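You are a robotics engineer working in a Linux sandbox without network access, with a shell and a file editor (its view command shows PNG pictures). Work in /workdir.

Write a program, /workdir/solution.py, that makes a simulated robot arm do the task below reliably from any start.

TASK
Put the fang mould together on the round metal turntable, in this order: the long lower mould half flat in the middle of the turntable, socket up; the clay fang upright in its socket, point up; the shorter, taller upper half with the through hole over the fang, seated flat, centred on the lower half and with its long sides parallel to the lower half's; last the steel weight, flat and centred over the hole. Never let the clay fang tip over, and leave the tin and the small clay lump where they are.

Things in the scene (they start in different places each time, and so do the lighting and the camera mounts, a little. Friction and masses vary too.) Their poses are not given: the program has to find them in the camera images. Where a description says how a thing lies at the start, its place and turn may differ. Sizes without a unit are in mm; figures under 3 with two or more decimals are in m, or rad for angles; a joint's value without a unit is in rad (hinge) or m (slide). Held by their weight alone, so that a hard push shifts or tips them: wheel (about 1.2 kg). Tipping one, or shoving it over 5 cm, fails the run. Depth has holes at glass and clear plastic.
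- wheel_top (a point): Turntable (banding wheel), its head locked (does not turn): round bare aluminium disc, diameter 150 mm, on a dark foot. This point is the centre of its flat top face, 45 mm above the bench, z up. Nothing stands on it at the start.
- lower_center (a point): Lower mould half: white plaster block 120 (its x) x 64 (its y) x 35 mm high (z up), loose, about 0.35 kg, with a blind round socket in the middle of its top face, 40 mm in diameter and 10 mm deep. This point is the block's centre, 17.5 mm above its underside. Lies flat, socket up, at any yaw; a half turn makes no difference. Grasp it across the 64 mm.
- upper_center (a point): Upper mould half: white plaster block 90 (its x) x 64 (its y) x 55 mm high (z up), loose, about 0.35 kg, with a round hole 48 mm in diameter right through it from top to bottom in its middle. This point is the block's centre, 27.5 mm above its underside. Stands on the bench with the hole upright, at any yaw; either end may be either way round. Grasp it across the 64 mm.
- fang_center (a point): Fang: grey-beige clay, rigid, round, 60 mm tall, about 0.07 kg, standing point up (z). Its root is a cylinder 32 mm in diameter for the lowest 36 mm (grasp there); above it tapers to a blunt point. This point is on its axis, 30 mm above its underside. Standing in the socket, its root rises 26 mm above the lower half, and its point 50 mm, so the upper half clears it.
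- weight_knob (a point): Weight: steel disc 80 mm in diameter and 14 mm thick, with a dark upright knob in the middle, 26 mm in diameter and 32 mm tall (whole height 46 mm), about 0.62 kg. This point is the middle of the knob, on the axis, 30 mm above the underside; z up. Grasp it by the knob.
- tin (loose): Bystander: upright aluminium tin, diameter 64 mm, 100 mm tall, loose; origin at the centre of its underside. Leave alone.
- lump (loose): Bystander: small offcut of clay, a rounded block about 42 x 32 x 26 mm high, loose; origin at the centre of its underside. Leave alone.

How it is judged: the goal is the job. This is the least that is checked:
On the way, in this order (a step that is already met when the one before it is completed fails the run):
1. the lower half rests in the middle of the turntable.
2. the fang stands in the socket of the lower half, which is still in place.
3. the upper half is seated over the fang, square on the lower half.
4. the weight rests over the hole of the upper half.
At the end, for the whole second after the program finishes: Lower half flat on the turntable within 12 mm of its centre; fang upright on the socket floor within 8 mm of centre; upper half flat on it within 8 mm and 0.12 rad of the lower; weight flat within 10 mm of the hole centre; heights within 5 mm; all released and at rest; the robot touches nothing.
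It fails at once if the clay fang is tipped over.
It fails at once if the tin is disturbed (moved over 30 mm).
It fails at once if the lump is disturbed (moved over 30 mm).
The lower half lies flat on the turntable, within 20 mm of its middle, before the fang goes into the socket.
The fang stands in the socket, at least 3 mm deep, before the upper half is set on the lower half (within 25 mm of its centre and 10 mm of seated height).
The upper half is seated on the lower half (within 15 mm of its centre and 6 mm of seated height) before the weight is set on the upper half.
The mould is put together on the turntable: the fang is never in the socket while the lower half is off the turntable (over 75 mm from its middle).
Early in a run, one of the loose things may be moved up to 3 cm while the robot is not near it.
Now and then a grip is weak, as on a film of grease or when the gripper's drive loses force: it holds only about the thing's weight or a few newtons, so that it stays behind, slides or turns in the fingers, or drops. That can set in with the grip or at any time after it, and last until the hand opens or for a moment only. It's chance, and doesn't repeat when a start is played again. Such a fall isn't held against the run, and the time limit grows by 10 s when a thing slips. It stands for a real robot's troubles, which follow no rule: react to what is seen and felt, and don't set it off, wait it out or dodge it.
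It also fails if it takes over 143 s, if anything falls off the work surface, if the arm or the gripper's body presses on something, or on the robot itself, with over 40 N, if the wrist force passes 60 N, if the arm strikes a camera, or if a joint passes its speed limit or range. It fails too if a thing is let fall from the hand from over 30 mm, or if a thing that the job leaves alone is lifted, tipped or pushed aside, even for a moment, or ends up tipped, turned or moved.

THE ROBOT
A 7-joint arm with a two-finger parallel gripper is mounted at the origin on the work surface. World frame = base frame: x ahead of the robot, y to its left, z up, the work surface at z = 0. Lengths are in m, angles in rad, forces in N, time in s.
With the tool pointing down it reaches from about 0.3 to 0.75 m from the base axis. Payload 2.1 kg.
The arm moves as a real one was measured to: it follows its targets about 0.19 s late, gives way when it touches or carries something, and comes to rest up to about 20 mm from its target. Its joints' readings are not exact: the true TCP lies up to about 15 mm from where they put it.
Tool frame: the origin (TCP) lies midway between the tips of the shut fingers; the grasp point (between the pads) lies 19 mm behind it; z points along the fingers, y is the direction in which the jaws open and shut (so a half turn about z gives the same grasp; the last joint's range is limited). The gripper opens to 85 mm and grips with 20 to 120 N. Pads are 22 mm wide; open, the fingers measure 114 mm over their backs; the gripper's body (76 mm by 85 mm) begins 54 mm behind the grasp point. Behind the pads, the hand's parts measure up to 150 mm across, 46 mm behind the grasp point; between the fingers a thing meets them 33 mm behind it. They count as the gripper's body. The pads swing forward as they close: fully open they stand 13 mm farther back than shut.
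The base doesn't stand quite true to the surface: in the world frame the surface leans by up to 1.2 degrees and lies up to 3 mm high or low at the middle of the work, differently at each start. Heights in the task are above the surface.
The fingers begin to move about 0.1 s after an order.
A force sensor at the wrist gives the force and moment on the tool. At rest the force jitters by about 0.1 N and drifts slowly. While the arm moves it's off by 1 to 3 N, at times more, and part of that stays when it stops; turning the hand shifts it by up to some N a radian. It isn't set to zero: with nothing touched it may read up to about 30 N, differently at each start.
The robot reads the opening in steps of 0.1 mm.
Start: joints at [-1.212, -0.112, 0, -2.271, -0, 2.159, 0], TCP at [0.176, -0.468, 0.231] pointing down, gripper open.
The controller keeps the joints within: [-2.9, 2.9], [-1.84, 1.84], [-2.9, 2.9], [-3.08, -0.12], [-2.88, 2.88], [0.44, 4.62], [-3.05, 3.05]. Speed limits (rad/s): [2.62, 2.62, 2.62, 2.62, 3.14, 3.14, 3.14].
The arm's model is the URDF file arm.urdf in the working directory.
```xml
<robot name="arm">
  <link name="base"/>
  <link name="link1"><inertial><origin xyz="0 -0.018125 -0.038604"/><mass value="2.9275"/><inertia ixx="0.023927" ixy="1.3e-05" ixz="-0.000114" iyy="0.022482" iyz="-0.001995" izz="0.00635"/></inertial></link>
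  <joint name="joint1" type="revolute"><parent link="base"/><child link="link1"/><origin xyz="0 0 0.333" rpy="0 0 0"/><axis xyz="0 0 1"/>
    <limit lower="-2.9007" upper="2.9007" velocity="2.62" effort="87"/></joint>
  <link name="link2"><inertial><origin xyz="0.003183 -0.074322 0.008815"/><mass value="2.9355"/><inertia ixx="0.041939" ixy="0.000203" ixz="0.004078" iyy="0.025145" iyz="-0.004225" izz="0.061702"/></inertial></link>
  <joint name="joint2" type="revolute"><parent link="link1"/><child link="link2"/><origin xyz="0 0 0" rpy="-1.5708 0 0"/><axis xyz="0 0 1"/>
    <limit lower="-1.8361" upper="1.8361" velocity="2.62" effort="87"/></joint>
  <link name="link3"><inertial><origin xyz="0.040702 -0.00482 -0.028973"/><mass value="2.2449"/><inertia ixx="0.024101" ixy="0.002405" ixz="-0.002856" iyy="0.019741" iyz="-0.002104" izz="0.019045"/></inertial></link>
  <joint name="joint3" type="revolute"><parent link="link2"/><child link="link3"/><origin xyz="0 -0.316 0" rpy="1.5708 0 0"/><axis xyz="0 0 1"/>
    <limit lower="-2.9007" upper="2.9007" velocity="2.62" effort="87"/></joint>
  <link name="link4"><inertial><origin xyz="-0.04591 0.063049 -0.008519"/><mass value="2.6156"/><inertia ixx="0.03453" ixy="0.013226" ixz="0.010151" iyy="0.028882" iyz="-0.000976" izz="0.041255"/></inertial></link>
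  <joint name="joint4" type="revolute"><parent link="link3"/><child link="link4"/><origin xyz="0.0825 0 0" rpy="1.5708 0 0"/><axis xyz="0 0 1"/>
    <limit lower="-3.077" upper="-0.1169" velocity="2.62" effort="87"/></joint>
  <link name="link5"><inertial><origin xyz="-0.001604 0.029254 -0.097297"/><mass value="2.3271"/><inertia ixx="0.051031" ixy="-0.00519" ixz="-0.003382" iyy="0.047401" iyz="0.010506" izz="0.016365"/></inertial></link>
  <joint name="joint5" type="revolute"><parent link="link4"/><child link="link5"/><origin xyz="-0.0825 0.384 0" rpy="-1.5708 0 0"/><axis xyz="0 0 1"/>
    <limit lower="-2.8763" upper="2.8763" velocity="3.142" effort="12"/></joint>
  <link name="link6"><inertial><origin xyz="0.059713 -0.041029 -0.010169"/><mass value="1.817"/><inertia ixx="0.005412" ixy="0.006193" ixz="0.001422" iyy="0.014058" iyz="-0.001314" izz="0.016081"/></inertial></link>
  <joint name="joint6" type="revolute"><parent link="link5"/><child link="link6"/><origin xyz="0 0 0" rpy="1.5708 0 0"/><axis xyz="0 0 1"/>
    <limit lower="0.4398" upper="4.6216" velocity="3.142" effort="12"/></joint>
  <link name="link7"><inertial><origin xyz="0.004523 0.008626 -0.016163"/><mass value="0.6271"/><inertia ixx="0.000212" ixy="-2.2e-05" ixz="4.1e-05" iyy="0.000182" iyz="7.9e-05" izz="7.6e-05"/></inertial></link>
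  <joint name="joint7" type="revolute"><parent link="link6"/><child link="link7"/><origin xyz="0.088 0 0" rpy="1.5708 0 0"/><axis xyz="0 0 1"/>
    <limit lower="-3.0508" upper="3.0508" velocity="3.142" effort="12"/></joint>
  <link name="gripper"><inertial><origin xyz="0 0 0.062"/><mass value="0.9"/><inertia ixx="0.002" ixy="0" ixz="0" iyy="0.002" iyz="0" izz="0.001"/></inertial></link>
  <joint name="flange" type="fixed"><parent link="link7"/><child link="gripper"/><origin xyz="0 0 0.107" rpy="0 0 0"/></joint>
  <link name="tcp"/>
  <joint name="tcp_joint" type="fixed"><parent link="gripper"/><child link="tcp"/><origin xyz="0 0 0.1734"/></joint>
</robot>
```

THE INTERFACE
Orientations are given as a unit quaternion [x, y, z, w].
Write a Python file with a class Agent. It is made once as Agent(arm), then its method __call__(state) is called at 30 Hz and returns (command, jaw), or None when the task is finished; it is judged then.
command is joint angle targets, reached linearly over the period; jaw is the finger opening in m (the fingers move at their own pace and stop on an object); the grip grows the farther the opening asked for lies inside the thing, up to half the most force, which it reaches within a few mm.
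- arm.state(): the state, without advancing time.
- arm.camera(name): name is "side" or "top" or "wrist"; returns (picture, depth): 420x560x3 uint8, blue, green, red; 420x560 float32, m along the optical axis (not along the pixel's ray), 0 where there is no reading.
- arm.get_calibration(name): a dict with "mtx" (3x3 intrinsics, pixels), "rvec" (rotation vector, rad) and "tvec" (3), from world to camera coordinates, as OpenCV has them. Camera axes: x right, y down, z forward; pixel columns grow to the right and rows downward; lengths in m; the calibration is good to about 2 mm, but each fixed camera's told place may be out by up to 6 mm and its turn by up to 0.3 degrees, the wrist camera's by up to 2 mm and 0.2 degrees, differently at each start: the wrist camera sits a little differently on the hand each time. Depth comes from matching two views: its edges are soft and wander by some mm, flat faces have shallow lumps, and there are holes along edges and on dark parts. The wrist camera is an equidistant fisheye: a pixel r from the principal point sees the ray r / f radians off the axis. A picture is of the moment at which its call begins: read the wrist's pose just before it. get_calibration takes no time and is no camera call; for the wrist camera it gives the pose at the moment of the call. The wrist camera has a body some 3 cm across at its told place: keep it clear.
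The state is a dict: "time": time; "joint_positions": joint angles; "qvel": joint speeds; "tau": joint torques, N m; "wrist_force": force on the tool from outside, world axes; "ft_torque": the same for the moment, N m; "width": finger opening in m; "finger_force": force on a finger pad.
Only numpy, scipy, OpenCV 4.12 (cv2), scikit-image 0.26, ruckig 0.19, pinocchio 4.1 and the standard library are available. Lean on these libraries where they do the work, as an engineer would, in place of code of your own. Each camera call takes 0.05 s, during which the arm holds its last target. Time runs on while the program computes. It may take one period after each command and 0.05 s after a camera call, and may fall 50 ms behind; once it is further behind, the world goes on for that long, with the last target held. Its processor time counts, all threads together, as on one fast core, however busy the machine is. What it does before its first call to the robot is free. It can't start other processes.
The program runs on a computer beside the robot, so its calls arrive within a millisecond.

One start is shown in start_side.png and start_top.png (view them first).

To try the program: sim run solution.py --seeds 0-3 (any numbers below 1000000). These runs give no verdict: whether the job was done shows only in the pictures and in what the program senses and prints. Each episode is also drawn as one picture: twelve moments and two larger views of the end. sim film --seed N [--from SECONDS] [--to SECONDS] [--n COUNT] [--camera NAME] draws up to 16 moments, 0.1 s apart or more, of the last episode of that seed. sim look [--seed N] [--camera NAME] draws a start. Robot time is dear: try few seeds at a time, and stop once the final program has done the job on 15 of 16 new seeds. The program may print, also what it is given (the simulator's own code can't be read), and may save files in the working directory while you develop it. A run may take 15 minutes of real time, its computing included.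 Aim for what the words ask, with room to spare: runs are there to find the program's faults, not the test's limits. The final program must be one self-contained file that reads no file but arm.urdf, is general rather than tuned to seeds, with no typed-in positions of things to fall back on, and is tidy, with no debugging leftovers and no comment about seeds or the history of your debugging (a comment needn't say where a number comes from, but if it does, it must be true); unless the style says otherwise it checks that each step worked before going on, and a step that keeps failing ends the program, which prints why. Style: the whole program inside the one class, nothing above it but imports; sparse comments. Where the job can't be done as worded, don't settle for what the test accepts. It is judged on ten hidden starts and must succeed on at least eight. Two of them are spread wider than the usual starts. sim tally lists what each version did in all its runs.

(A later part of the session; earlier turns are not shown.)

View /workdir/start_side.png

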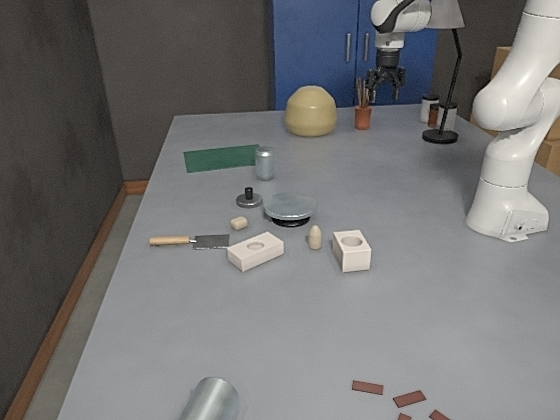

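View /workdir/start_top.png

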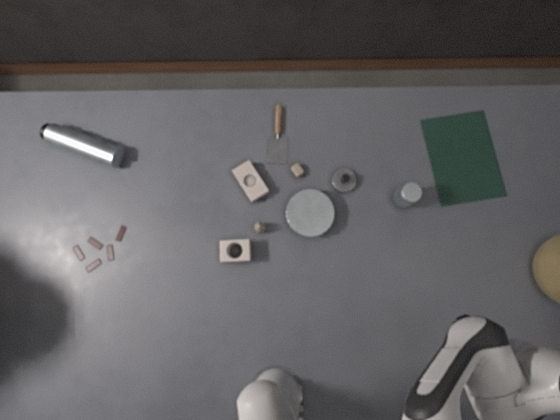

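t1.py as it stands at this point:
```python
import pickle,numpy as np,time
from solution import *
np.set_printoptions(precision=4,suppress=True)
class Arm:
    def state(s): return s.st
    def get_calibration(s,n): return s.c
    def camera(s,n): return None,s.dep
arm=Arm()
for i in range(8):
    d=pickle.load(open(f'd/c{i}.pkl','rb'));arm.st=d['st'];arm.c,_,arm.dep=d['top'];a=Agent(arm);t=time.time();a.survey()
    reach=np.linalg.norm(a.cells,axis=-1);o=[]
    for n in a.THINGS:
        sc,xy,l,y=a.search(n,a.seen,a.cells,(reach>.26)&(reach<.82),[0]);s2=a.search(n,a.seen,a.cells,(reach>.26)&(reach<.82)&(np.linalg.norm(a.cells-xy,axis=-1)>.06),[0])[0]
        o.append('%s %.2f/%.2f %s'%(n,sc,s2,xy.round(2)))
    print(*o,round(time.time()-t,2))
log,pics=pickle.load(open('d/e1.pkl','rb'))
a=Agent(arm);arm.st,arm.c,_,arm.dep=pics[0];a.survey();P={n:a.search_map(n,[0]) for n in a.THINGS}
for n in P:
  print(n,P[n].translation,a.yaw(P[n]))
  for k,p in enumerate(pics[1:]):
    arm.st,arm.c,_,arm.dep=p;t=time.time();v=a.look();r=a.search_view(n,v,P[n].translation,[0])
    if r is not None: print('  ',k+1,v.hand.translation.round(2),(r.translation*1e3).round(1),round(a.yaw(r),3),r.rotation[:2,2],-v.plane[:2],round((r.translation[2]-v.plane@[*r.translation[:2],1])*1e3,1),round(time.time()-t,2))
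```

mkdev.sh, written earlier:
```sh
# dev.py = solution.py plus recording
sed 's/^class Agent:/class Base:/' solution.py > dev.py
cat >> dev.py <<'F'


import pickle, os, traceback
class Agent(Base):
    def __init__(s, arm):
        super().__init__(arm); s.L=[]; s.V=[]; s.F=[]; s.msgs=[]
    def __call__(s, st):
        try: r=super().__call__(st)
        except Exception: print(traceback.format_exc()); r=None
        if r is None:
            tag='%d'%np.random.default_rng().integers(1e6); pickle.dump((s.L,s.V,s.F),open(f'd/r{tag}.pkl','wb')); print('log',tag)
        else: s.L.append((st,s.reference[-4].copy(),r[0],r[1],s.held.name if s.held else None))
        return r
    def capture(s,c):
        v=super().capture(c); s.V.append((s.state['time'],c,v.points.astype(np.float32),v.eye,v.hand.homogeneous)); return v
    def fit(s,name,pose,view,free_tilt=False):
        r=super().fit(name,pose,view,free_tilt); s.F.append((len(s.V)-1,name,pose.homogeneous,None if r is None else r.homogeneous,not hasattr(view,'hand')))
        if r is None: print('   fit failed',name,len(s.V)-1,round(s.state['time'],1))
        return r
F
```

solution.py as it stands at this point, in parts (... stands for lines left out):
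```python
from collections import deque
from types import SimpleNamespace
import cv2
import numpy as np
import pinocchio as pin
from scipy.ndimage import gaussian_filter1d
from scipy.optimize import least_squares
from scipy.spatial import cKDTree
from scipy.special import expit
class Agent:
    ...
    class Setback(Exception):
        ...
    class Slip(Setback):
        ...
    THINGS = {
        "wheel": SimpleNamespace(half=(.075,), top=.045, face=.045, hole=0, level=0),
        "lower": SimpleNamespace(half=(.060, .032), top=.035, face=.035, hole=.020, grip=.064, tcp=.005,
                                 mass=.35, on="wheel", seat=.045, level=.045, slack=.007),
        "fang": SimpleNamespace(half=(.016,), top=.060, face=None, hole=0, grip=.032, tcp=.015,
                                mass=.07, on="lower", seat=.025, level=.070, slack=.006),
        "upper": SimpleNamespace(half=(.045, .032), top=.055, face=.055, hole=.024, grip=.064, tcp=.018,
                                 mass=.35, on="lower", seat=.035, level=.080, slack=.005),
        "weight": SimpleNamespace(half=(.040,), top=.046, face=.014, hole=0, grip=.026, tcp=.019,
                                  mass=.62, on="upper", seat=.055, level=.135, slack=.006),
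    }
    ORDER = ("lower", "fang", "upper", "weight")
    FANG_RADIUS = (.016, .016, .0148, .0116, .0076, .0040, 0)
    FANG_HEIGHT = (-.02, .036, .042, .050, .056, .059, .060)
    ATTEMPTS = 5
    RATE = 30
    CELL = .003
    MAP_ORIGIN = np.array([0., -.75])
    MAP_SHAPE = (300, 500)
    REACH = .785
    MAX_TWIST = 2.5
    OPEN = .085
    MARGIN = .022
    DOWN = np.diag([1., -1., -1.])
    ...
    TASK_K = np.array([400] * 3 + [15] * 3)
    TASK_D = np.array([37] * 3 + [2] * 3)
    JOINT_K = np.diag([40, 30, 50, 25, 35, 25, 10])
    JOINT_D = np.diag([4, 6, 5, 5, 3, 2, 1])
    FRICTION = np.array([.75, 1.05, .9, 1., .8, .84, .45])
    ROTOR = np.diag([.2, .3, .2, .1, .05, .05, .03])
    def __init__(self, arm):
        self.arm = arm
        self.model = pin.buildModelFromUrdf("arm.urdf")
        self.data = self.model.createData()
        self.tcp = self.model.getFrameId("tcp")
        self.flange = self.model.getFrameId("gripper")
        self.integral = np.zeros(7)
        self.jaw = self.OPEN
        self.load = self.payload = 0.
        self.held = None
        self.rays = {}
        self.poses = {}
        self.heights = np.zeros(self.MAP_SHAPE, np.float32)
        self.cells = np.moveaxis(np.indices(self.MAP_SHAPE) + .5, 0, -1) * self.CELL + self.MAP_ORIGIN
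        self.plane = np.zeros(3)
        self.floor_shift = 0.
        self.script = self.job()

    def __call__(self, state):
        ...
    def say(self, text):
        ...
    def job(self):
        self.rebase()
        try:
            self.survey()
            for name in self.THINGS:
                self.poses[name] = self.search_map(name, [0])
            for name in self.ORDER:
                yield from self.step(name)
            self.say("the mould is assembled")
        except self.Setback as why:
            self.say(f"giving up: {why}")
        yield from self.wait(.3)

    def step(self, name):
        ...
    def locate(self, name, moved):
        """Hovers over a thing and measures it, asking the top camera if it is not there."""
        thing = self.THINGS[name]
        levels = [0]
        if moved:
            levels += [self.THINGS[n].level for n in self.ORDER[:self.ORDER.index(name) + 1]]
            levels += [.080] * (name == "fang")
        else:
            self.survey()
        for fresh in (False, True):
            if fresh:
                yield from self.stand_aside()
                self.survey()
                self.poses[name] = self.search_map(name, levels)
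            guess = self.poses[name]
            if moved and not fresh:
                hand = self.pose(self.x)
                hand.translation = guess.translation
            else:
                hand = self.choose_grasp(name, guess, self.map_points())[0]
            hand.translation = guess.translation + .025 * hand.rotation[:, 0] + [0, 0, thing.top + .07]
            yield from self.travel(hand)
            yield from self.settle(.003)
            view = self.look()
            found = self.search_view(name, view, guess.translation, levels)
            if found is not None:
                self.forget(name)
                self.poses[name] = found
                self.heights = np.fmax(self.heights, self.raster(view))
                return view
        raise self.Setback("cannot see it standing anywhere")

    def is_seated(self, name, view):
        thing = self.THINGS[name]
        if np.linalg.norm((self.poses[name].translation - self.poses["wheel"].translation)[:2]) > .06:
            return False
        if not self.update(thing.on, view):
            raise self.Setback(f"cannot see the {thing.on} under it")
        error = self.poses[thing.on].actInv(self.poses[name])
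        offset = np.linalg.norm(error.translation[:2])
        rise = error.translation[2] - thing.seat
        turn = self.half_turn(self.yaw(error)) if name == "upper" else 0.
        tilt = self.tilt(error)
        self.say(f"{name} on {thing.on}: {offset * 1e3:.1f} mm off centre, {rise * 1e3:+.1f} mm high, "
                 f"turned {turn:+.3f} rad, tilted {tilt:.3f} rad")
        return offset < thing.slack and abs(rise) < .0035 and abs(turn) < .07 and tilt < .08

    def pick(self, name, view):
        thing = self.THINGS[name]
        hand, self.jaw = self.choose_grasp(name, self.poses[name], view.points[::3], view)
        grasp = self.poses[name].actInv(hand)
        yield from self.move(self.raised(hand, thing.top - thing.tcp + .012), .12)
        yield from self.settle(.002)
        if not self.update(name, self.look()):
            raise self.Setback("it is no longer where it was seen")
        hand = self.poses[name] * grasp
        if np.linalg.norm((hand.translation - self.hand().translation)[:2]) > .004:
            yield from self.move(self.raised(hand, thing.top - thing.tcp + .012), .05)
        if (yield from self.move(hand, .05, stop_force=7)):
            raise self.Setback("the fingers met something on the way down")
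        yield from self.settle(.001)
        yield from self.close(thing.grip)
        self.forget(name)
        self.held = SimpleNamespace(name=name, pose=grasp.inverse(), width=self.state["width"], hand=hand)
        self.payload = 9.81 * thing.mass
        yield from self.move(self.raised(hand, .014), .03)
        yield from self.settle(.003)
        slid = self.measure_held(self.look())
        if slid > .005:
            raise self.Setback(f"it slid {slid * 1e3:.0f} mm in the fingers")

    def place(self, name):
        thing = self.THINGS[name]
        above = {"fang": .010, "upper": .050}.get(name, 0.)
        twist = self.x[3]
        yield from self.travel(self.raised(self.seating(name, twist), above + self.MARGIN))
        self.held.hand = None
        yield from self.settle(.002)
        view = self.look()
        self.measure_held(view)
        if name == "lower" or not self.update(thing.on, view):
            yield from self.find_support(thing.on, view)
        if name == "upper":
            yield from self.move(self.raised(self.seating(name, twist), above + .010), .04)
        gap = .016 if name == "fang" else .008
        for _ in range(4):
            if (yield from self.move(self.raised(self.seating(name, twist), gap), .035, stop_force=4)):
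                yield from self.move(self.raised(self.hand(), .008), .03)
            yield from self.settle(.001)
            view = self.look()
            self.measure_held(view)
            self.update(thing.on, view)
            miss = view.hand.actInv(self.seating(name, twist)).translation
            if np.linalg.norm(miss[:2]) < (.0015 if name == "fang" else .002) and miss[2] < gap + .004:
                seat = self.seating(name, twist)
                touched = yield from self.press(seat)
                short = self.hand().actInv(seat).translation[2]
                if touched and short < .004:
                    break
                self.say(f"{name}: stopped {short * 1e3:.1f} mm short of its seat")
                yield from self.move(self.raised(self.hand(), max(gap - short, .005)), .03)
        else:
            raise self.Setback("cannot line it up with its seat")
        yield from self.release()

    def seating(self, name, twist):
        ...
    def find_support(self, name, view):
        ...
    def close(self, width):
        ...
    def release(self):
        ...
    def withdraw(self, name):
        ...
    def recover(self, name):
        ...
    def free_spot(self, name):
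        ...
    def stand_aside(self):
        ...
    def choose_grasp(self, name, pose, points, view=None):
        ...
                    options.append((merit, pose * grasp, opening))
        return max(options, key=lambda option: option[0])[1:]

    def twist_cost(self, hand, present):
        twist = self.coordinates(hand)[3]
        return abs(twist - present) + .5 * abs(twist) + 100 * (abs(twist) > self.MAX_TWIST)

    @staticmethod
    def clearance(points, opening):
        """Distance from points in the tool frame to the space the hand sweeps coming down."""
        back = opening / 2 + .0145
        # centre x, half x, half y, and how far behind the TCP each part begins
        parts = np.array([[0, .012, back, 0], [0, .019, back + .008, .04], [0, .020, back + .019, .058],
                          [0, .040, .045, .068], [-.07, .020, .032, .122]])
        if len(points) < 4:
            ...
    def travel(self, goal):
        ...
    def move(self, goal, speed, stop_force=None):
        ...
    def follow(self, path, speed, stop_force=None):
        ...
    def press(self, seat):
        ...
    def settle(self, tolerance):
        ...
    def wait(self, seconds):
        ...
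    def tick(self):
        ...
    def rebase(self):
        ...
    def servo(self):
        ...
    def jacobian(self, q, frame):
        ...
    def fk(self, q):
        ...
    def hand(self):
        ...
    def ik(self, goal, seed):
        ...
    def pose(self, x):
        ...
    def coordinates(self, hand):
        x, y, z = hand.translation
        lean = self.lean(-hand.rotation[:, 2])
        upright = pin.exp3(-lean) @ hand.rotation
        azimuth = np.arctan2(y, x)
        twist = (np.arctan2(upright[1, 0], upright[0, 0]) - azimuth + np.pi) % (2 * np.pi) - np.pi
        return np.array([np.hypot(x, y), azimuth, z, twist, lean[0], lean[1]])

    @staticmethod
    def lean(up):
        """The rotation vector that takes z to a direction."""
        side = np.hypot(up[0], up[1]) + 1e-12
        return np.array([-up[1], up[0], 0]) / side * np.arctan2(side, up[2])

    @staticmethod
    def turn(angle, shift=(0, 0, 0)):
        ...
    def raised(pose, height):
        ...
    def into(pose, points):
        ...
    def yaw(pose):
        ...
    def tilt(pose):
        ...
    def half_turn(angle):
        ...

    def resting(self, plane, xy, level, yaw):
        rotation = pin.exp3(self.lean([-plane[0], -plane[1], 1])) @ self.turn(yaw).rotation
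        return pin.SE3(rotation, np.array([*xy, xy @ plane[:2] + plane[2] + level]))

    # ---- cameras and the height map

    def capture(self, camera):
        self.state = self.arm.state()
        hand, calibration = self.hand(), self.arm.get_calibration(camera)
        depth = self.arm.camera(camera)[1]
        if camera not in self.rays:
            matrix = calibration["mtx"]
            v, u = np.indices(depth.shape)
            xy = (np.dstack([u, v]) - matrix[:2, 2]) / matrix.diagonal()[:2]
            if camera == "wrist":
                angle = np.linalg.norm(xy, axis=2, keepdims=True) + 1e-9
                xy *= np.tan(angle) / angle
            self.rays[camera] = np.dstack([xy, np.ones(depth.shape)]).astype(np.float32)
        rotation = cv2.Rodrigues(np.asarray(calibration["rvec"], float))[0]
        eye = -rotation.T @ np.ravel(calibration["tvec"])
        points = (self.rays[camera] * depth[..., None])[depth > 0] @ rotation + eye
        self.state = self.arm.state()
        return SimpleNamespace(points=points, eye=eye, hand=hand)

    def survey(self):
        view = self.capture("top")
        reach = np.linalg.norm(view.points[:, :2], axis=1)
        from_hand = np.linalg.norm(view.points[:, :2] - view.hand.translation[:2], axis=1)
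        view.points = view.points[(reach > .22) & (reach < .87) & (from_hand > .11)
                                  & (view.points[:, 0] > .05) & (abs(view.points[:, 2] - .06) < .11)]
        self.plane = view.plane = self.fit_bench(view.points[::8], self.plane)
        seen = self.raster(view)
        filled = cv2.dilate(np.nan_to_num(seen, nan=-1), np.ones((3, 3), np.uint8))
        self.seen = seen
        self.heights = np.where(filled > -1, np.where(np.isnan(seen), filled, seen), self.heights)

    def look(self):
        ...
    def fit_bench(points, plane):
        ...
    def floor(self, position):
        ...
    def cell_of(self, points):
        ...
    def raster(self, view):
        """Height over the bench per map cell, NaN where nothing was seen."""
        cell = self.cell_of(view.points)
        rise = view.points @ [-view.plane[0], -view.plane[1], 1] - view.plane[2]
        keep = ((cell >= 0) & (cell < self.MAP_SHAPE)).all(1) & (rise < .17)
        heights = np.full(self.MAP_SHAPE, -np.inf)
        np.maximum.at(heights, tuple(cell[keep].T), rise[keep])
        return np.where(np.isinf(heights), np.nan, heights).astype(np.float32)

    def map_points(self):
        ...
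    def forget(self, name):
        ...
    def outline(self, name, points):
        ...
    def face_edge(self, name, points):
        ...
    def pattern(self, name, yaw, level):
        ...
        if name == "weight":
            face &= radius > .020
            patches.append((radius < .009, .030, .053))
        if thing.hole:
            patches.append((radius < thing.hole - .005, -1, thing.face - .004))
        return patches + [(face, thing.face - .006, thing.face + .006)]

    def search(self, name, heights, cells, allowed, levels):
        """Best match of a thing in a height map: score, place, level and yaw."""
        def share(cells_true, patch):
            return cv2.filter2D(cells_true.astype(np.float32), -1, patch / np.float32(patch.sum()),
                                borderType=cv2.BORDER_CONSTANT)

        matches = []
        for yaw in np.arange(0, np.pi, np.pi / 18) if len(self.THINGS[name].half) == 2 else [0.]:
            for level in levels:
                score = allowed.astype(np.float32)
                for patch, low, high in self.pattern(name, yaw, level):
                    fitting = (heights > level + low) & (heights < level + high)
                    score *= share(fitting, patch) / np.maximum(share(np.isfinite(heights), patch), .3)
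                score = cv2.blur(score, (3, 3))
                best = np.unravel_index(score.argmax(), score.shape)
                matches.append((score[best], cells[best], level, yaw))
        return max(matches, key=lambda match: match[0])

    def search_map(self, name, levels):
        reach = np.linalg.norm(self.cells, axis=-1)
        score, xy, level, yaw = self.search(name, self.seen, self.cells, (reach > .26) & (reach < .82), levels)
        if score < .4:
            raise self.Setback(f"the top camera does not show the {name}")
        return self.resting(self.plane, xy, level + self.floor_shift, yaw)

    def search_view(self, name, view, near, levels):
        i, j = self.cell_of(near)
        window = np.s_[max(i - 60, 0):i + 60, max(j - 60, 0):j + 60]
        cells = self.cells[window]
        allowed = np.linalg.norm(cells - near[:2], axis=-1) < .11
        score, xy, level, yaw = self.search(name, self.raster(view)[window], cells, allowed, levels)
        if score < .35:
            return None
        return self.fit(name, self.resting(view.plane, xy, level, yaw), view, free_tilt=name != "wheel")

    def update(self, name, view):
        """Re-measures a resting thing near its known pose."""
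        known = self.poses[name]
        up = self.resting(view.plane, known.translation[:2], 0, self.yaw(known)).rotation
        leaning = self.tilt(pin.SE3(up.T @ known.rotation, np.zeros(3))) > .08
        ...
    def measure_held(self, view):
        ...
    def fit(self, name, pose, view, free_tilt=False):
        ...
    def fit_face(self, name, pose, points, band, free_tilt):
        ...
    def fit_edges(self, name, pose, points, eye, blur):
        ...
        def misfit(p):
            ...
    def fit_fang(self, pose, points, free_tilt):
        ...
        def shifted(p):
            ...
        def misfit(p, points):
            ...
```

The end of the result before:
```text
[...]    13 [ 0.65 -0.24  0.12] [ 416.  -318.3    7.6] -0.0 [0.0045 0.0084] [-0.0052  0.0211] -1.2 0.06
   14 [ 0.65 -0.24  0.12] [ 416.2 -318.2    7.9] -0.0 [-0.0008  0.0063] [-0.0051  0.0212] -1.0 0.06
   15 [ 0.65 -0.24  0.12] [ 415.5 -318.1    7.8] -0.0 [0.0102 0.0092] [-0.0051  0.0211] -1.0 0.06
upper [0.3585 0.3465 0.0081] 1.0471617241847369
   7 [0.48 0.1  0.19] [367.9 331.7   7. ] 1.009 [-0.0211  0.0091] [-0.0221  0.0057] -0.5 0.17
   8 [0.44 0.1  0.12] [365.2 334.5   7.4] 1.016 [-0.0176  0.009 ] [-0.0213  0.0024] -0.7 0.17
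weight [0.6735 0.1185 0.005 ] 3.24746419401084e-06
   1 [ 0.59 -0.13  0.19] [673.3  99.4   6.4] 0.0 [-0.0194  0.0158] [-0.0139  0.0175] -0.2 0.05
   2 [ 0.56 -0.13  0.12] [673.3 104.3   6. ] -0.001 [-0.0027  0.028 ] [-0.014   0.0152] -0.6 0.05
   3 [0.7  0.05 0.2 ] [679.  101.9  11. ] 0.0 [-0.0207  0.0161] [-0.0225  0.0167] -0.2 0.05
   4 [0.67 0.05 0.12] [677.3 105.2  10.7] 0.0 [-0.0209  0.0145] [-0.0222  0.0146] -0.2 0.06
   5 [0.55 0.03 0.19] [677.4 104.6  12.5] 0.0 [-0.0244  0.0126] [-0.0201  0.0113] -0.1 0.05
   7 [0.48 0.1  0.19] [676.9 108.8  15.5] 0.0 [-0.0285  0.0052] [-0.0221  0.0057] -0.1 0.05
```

```bash
cd /workdir; cat > ed.py <<'E'
import sys
def rep(*pairs):
    s=open('solution.py').read()
    for a,b in pairs:
        assert s.count(a)==1,(s.count(a),a)
        s=s.replace(a,b)
    open('solution.py','w').write(s)
E
python - <<'E'
from ed import rep
rep(('''            for name in self.THINGS:
                self.poses[name] = self.search_map(name, [0])
''','''            for name in ("wheel", "lower", "upper", "weight", "fang"):
                self.poses[name] = self.search_map(name, [0])
'''),
('''        self.floor_shift = 0.
''','''        self.floor_shift = 0.
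        self.jaw_centre = 0.
'''),
('''view.points[::3], view)
        grasp = self.poses[name].actInv(hand)
''','''view.points[::3], view)
        hand = hand * self.turn(0, [0, -self.jaw_centre, 0])
        grasp = self.poses[name].actInv(hand)
'''),
('''        yield from self.settle(.001)
        yield from self.close(thing.grip)
''','''        yield from self.settle(.0015)
        if self.update(name, self.between_fingers(self.look())):
            hand = self.poses[name] * grasp
            if np.linalg.norm(hand.translation - self.hand().translation) > .001:
                yield from self.move(hand, .03, stop_force=7)
                yield from self.settle(.001)
        yield from self.close(thing.grip)
'''),
('''            raise self.Setback(f"it slid {slid * 1e3:.0f} mm in the fingers")
''','''            raise self.Setback(f"it slid {slid * 1e3:.0f} mm in the fingers")
        if name == "lower":
            self.jaw_centre = self.held.pose.act(np.array([0, 0, .025]))[1]
'''),
('''        thing = self.THINGS[name]
        tool = self.into(view.hand, view.everything)
        fingers = (abs(tool[:, 1]) > thing.grip / 2 - .002) & (abs(tool[:, 0]) < .022) & (tool[:, 2] < .001)
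        close = SimpleNamespace(points=view.everything[~fingers & (tool[:, 2] > -.05)], eye=view.eye)
''','''        close = self.between_fingers(view)
'''),
('''    @staticmethod
    def fit_bench(''','''    def between_fingers(self, view):
        """The view with what lies between the fingers put back."""
        x, y, z = self.into(view.hand, view.everything).T
        fingers = (abs(y - self.jaw_centre) > self.state["width"] / 2 - .003) & (abs(x) < .022) & (z < .001)
        return SimpleNamespace(points=view.everything[~fingers & (z > -.05)], eye=view.eye, plane=view.plane)

    @staticmethod
    def fit_bench('''),
('''        matches = []
        for yaw in np.arange(0, np.pi, np.pi / 18) if len(self.THINGS[name].half) == 2 else [0.]:
            for level in levels:
                score = allowed.astype(np.float32)
                for patch, low, high in self.pattern(name, yaw, level):
                    fitting = (heights > level + low) & (heights < level + high)
                    score *= share(fitting, patch) / np.maximum(share(np.isfinite(heights), patch), .3)
                score = cv2.blur(score, (3, 3))
                best = np.unravel_index(score.argmax(), score.shape)
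                matches.append((score[best], cells[best], level, yaw))
        return max(matches, key=lambda match: match[0])

    def search_map(self, name, levels):
        reach = np.linalg.norm(self.cells, axis=-1)
        score, xy, level, yaw = self.search(name, self.seen, self.cells, (reach > .26) & (reach < .82), levels)
        if score < .4:
            raise self.Setback(f"the top camera does not show the {name}")
        return self.resting(self.plane, xy, level + self.floor_shift, yaw)

    def search_view(self, name, view, near, levels):
        i, j = self.cell_of(near)
        window = np.s_[max(i - 60, 0):i + 60, max(j - 60, 0):j + 60]
        cells = self.cells[window]
        allowed = np.linalg.norm(cells - near[:2], axis=-1) < .11
        score, xy, level, yaw = self.search(name, self.raster(view)[window], cells, allowed, levels)
        if score < .35:
            return None
        return self.fit(name, self.resting(view.plane, xy, level, yaw), view, free_tilt=name != "wheel")
''','''        thing, matches = self.THINGS[name], []
        border = int(np.linalg.norm(thing.half) / self.CELL) + 8
        for level in levels:
            summits = (abs(heights - level - thing.top + .002) < .007) & allowed
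            count, _, boxes, _ = cv2.connectedComponentsWithStats(summits.astype(np.uint8))
            for j, i, width, length, area in boxes[1:count]:
                if area < (8 if thing.half[0] <= .04 else 100):
                    continue
                window = np.s_[max(i - border, 0):i + length + border, max(j - border, 0):j + width + border]
                rise, blob = heights[window] - level, []
                for yaw in np.arange(0, np.pi, np.pi / 18) if len(thing.half) == 2 else [0.]:
                    score = allowed[window].astype(np.float32)
                    for patch, low, high in self.pattern(name, yaw, level):
                        fitting = share((rise > low) & (rise < high), patch)
                        score *= fitting / np.maximum(share(np.isfinite(rise), patch), .3)
                    score = cv2.blur(score, (3, 3))
                    best = np.unravel_index(score.argmax(), score.shape)
                    blob.append((score[best], self.cells[window][best], level, yaw))
                matches.append(max(blob, key=lambda match: match[0]))
        return sorted(matches, key=lambda match: -match[0])

    def search_map(self, name, levels):
        reach = np.linalg.norm(self.cells, axis=-1)
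        for score, xy, level, yaw in self.search(name, self.seen, (reach > .24) & (reach < .84), levels):
            found = self.resting(self.plane, xy, level + self.floor_shift, yaw)
            taken = any(self.outline(other, pose.actInv(found.translation)) < 0
                        for other, pose in self.poses.items() if other != name)
            if score > .5 and (level or not taken):
                return found
        raise self.Setback(f"the top camera does not show the {name}")

    def search_view(self, name, view, near, levels):
        allowed = np.linalg.norm(self.cells - near[:2], axis=-1) < .12
        for score, xy, level, yaw in self.search(name, self.raster(view), allowed, levels)[:3]:
            if score > .45:
                found = self.fit(name, self.resting(view.plane, xy, level, yaw), view, free_tilt=name != "wheel")
                if found is not None:
                    return found
        return None
'''),
('''heights, cells, allowed, levels):
        """Best match of a thing in a height map: score, place, level and yaw."""''','''heights, allowed, levels):
        """Matches of a thing in a height map, best first: score, place, level and yaw."""'''),
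)
E
python - <<'E'
s=open('/workdir/t1.py').read()
a=s.index("        sc,xy");b=s.index("    print(*o")
s=s[:a]+"        o.append(n+' '+str([round(float(m[0]),2) for m in a.search(n,a.seen,(reach>.24)&(reach<.84),[0])[:3]]))\n"+s[b:s.index("log,pics")]
open('/workdir/t1.py','w').write(s)
E
OMP_NUM_THREADS=1 python t1.py; sh mkdev.sh; sim run dev.py --seeds 0
```

```text
wheel [0.97] lower [0.93] fang [0.97, 0.76, 0.73] upper [0.86, 0.86, 0.11] weight [0.9, 0.06, 0.05] 0.49
wheel [0.96] lower [0.93] fang [0.95, 0.72, 0.71] upper [0.82] weight [0.92, 0.07, 0.06] 0.31
wheel [0.94] lower [0.94] fang [0.98, 0.65] upper [0.9] weight [0.93, 0.93, 0.09] 0.3
wheel [0.97] lower [0.92] fang [0.98, 0.69, 0.67] upper [0.91, 0.1] weight [0.9, 0.05, 0.05] 0.37
wheel [0.97] lower [0.92] fang [0.97, 0.73, 0.7] upper [0.83, 0.23, 0.12] weight [0.91, 0.18, 0.09] 0.47
wheel [0.97] lower [0.85] fang [0.96, 0.7, 0.68] upper [0.9, 0.9, 0.11] weight [0.9, 0.07, 0.06] 0.46
wheel [0.96] lower [0.93] fang [0.99, 0.72, 0.7] upper [0.87, 0.21, 0.19] weight [0.87, 0.08, 0.06] 0.47
wheel [0.94] lower [0.92] fang [0.95, 0.7, 0.7] upper [0.88] weight [0.91, 0.06, 0.04] 0.31
seed 0: stopped at 96.83 s: the program stopped with an error, or used up its computing time (96.83 s, 1.98 s of it while the program computed)
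  peaks (forces smoothed over 0.04 s; joint_speed as a share of its limit): {'wrist_N': 14.96, 'joint_speed': 0.53}
  printed:
    Traceback (most recent call last):
      File "/workdir/dev.py", line 847, in __call__
        tag='%d'%np.random.default_rng().integers(1e6); pickle.dump((s.L,s.V,s.F),open(f'd/r{tag}.pkl','wb')); print('log',tag)
                                                        ~~~~~~~~~~~^^^^^^^^^^^^^^^^^^^^^^^^^^^^^^^^^^^^^^^^^^
    OSError: [Errno 27] File too large
      16.6 s  lower on wheel: 0.9 mm off centre, -0.2 mm high, turned +0.000 rad, tilted 0.001 rad
      33.5 s  fang on lower: 2.0 mm off centre, -0.7 mm high, turned +0.000 rad, tilted 0.028 rad
      54.8 s  upper on lower: 0.8 mm off centre, -0.5 mm high, turned +0.003 rad, tilted 0.002 rad
      73.2 s  weight: the top camera does not show the weight
      78.8 s  weight: the top camera does not show the weight
      84.4 s  weight: the top camera does not show the weight
      90.0 s  weight: the top camera does not show the weight
      95.6 s  weight: the top camera does not show the weight
      96.5 s  giving up: the weight is not in place after 5 attempts
seed 0 drawn, picture: /workdir/pics/film_10_0.png
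1 run
```

View /workdir/pics/film_10_0.png

```bash
cd /workdir; ls -la d; wc -l solution.py; sim film --seed 0 --from 56 --to 74 --n 12
```

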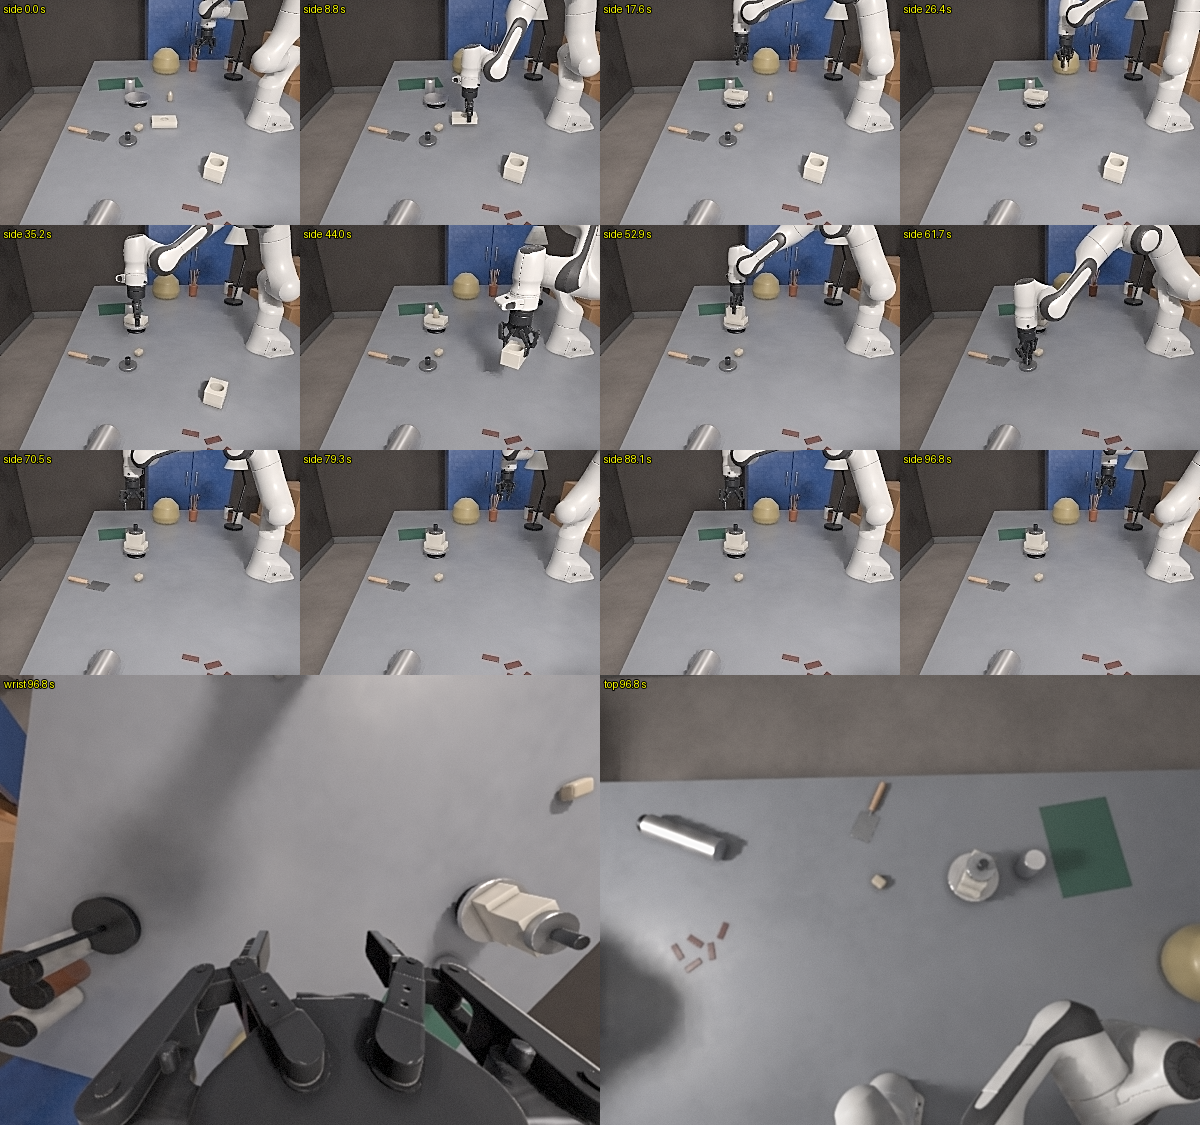

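```text
total 137520
drwxr-xr-x 2 agent agent     4096 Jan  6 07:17 .
drwxr-xr-x 4 agent agent     4096 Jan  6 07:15 ..
-rw-r--r-- 1 agent agent  7083251 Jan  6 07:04 a.png
-rw-r--r-- 1 agent agent    50647 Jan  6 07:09 b.png
-rw-r--r-- 1 agent agent  4940870 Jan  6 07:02 c0.pkl
-rw-r--r-- 1 agent agent  4940870 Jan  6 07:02 c1.pkl
-rw-r--r-- 1 agent agent  4940870 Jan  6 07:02 c2.pkl
-rw-r--r-- 1 agent agent  4940870 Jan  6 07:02 c3.pkl
-rw-r--r-- 1 agent agent  4940870 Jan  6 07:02 c4.pkl
-rw-r--r-- 1 agent agent  4940870 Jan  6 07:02 c5.pkl
-rw-r--r-- 1 agent agent  4940870 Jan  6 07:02 c6.pkl
-rw-r--r-- 1 agent agent  4940870 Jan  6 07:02 c7.pkl
-rw-r--r-- 1 agent agent 27012402 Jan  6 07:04 e1.pkl
-rw-r--r-- 1 agent agent 67108864 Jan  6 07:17 r980831.pkl
836 solution.py
picture: /workdir/pics/part_0_0.png
```

```bash
cd /workdir; rm d/r*.pkl; python - <<'E'
from ed import rep
rep(("(rise < .17)","(rise < .2)"),("(abs(view.points[:, 2] - .06) < .11)","(abs(view.points[:, 2] - .08) < .13)"))
s=open('mkdev.sh').read()
s=s.replace("super().__init__(arm); s.L","""class P:
            state=staticmethod(arm.state); get_calibration=staticmethod(arm.get_calibration)
            @staticmethod
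            def camera(n):
                c=arm.get_calibration(n); st=s.state; im,d=arm.camera(n); s.V.append((st,n,c,cv2.imencode('.jpg',im)[1],(d*2e4).clip(0,65535).astype(np.uint16))); return im,d
        super().__init__(P); s.L""")
a=s.index("    def capture");b=s.index("    def fit")
s=s[:a]+s[b:]
open('mkdev.sh','w').write(s)
E
sh mkdev.sh; sim run dev.py --seeds 1-4
```

```text
seed 1: ran (92.34 s, 2.73 s of it while the program computed)
  peaks (forces smoothed over 0.04 s; joint_speed as a share of its limit): {'wrist_N': 11.85, 'joint_speed': 0.4}
  printed:
       fit failed lower 5 8.3
       8.3 s  lower: it slid 15 mm in the fingers
      29.2 s  lower on wheel: 0.7 mm off centre, +0.0 mm high, turned +0.000 rad, tilted 0.000 rad
      52.9 s  fang on lower: 1.9 mm off centre, -0.4 mm high, turned +0.000 rad, tilted 0.036 rad
      71.8 s  upper on lower: 1.6 mm off centre, -0.2 mm high, turned +0.001 rad, tilted 0.000 rad
      90.7 s  weight on upper: 0.6 mm off centre, +0.0 mm high, turned +0.000 rad, tilted 0.001 rad
      90.7 s  the mould is assembled
    log 697910
seed 2: ran (78.57 s, 1.97 s of it while the program computed)
  peaks (forces smoothed over 0.04 s; joint_speed as a share of its limit): {'wrist_N': 13.05, 'joint_speed': 0.42}
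  printed:
      18.9 s  lower on wheel: 0.2 mm off centre, +0.1 mm high, turned +0.000 rad, tilted 0.001 rad
      41.0 s  fang on lower: 0.8 mm off centre, -0.2 mm high, turned +0.000 rad, tilted 0.012 rad
      59.4 s  upper on lower: 1.0 mm off centre, -0.2 mm high, turned -0.011 rad, tilted 0.001 rad
      76.9 s  weight on upper: 0.4 mm off centre, -0.1 mm high, turned +0.000 rad, tilted 0.001 rad
      76.9 s  the mould is assembled
    log 212689
seed 3: ran (69.03 s, 2.26 s of it while the program computed)
  peaks (forces smoothed over 0.04 s; joint_speed as a share of its limit): {'wrist_N': 10.73, 'joint_speed': 0.41}
  printed:
      18.4 s  lower on wheel: 1.0 mm off centre, -0.0 mm high, turned +0.000 rad, tilted 0.000 rad
      34.6 s  fang on lower: 1.6 mm off centre, -0.2 mm high, turned +0.000 rad, tilted 0.040 rad
      52.6 s  upper on lower: 0.5 mm off centre, -0.2 mm high, turned +0.016 rad, tilted 0.001 rad
      67.3 s  weight on upper: 1.0 mm off centre, +0.1 mm high, turned +0.000 rad, tilted 0.002 rad
      67.3 s  the mould is assembled
    log 54119
seed 4: ran (78.65 s, 2.25 s of it while the program computed)
  peaks (forces smoothed over 0.04 s; joint_speed as a share of its limit): {'wrist_N': 12.51, 'joint_speed': 0.41}
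  printed:
      17.9 s  lower on wheel: 0.7 mm off centre, +0.0 mm high, turned +0.000 rad, tilted 0.000 rad
      39.4 s  fang on lower: 2.6 mm off centre, -0.2 mm high, turned +0.000 rad, tilted 0.035 rad
      59.2 s  upper on lower: 1.9 mm off centre, -0.3 mm high, turned -0.010 rad, tilted 0.001 rad
      77.0 s  weight on upper: 0.8 mm off centre, +0.1 mm high, turned +0.000 rad, tilted 0.001 rad
      77.0 s  the mould is assembled
    log 95513
seed 1 drawn, picture: /workdir/pics/film_14_1.png
seed 2 drawn, picture: /workdir/pics/film_14_2.png
seed 3 drawn, picture: /workdir/pics/film_14_3.png
seed 4 drawn, picture: /workdir/pics/film_14_4.png
4 run
```

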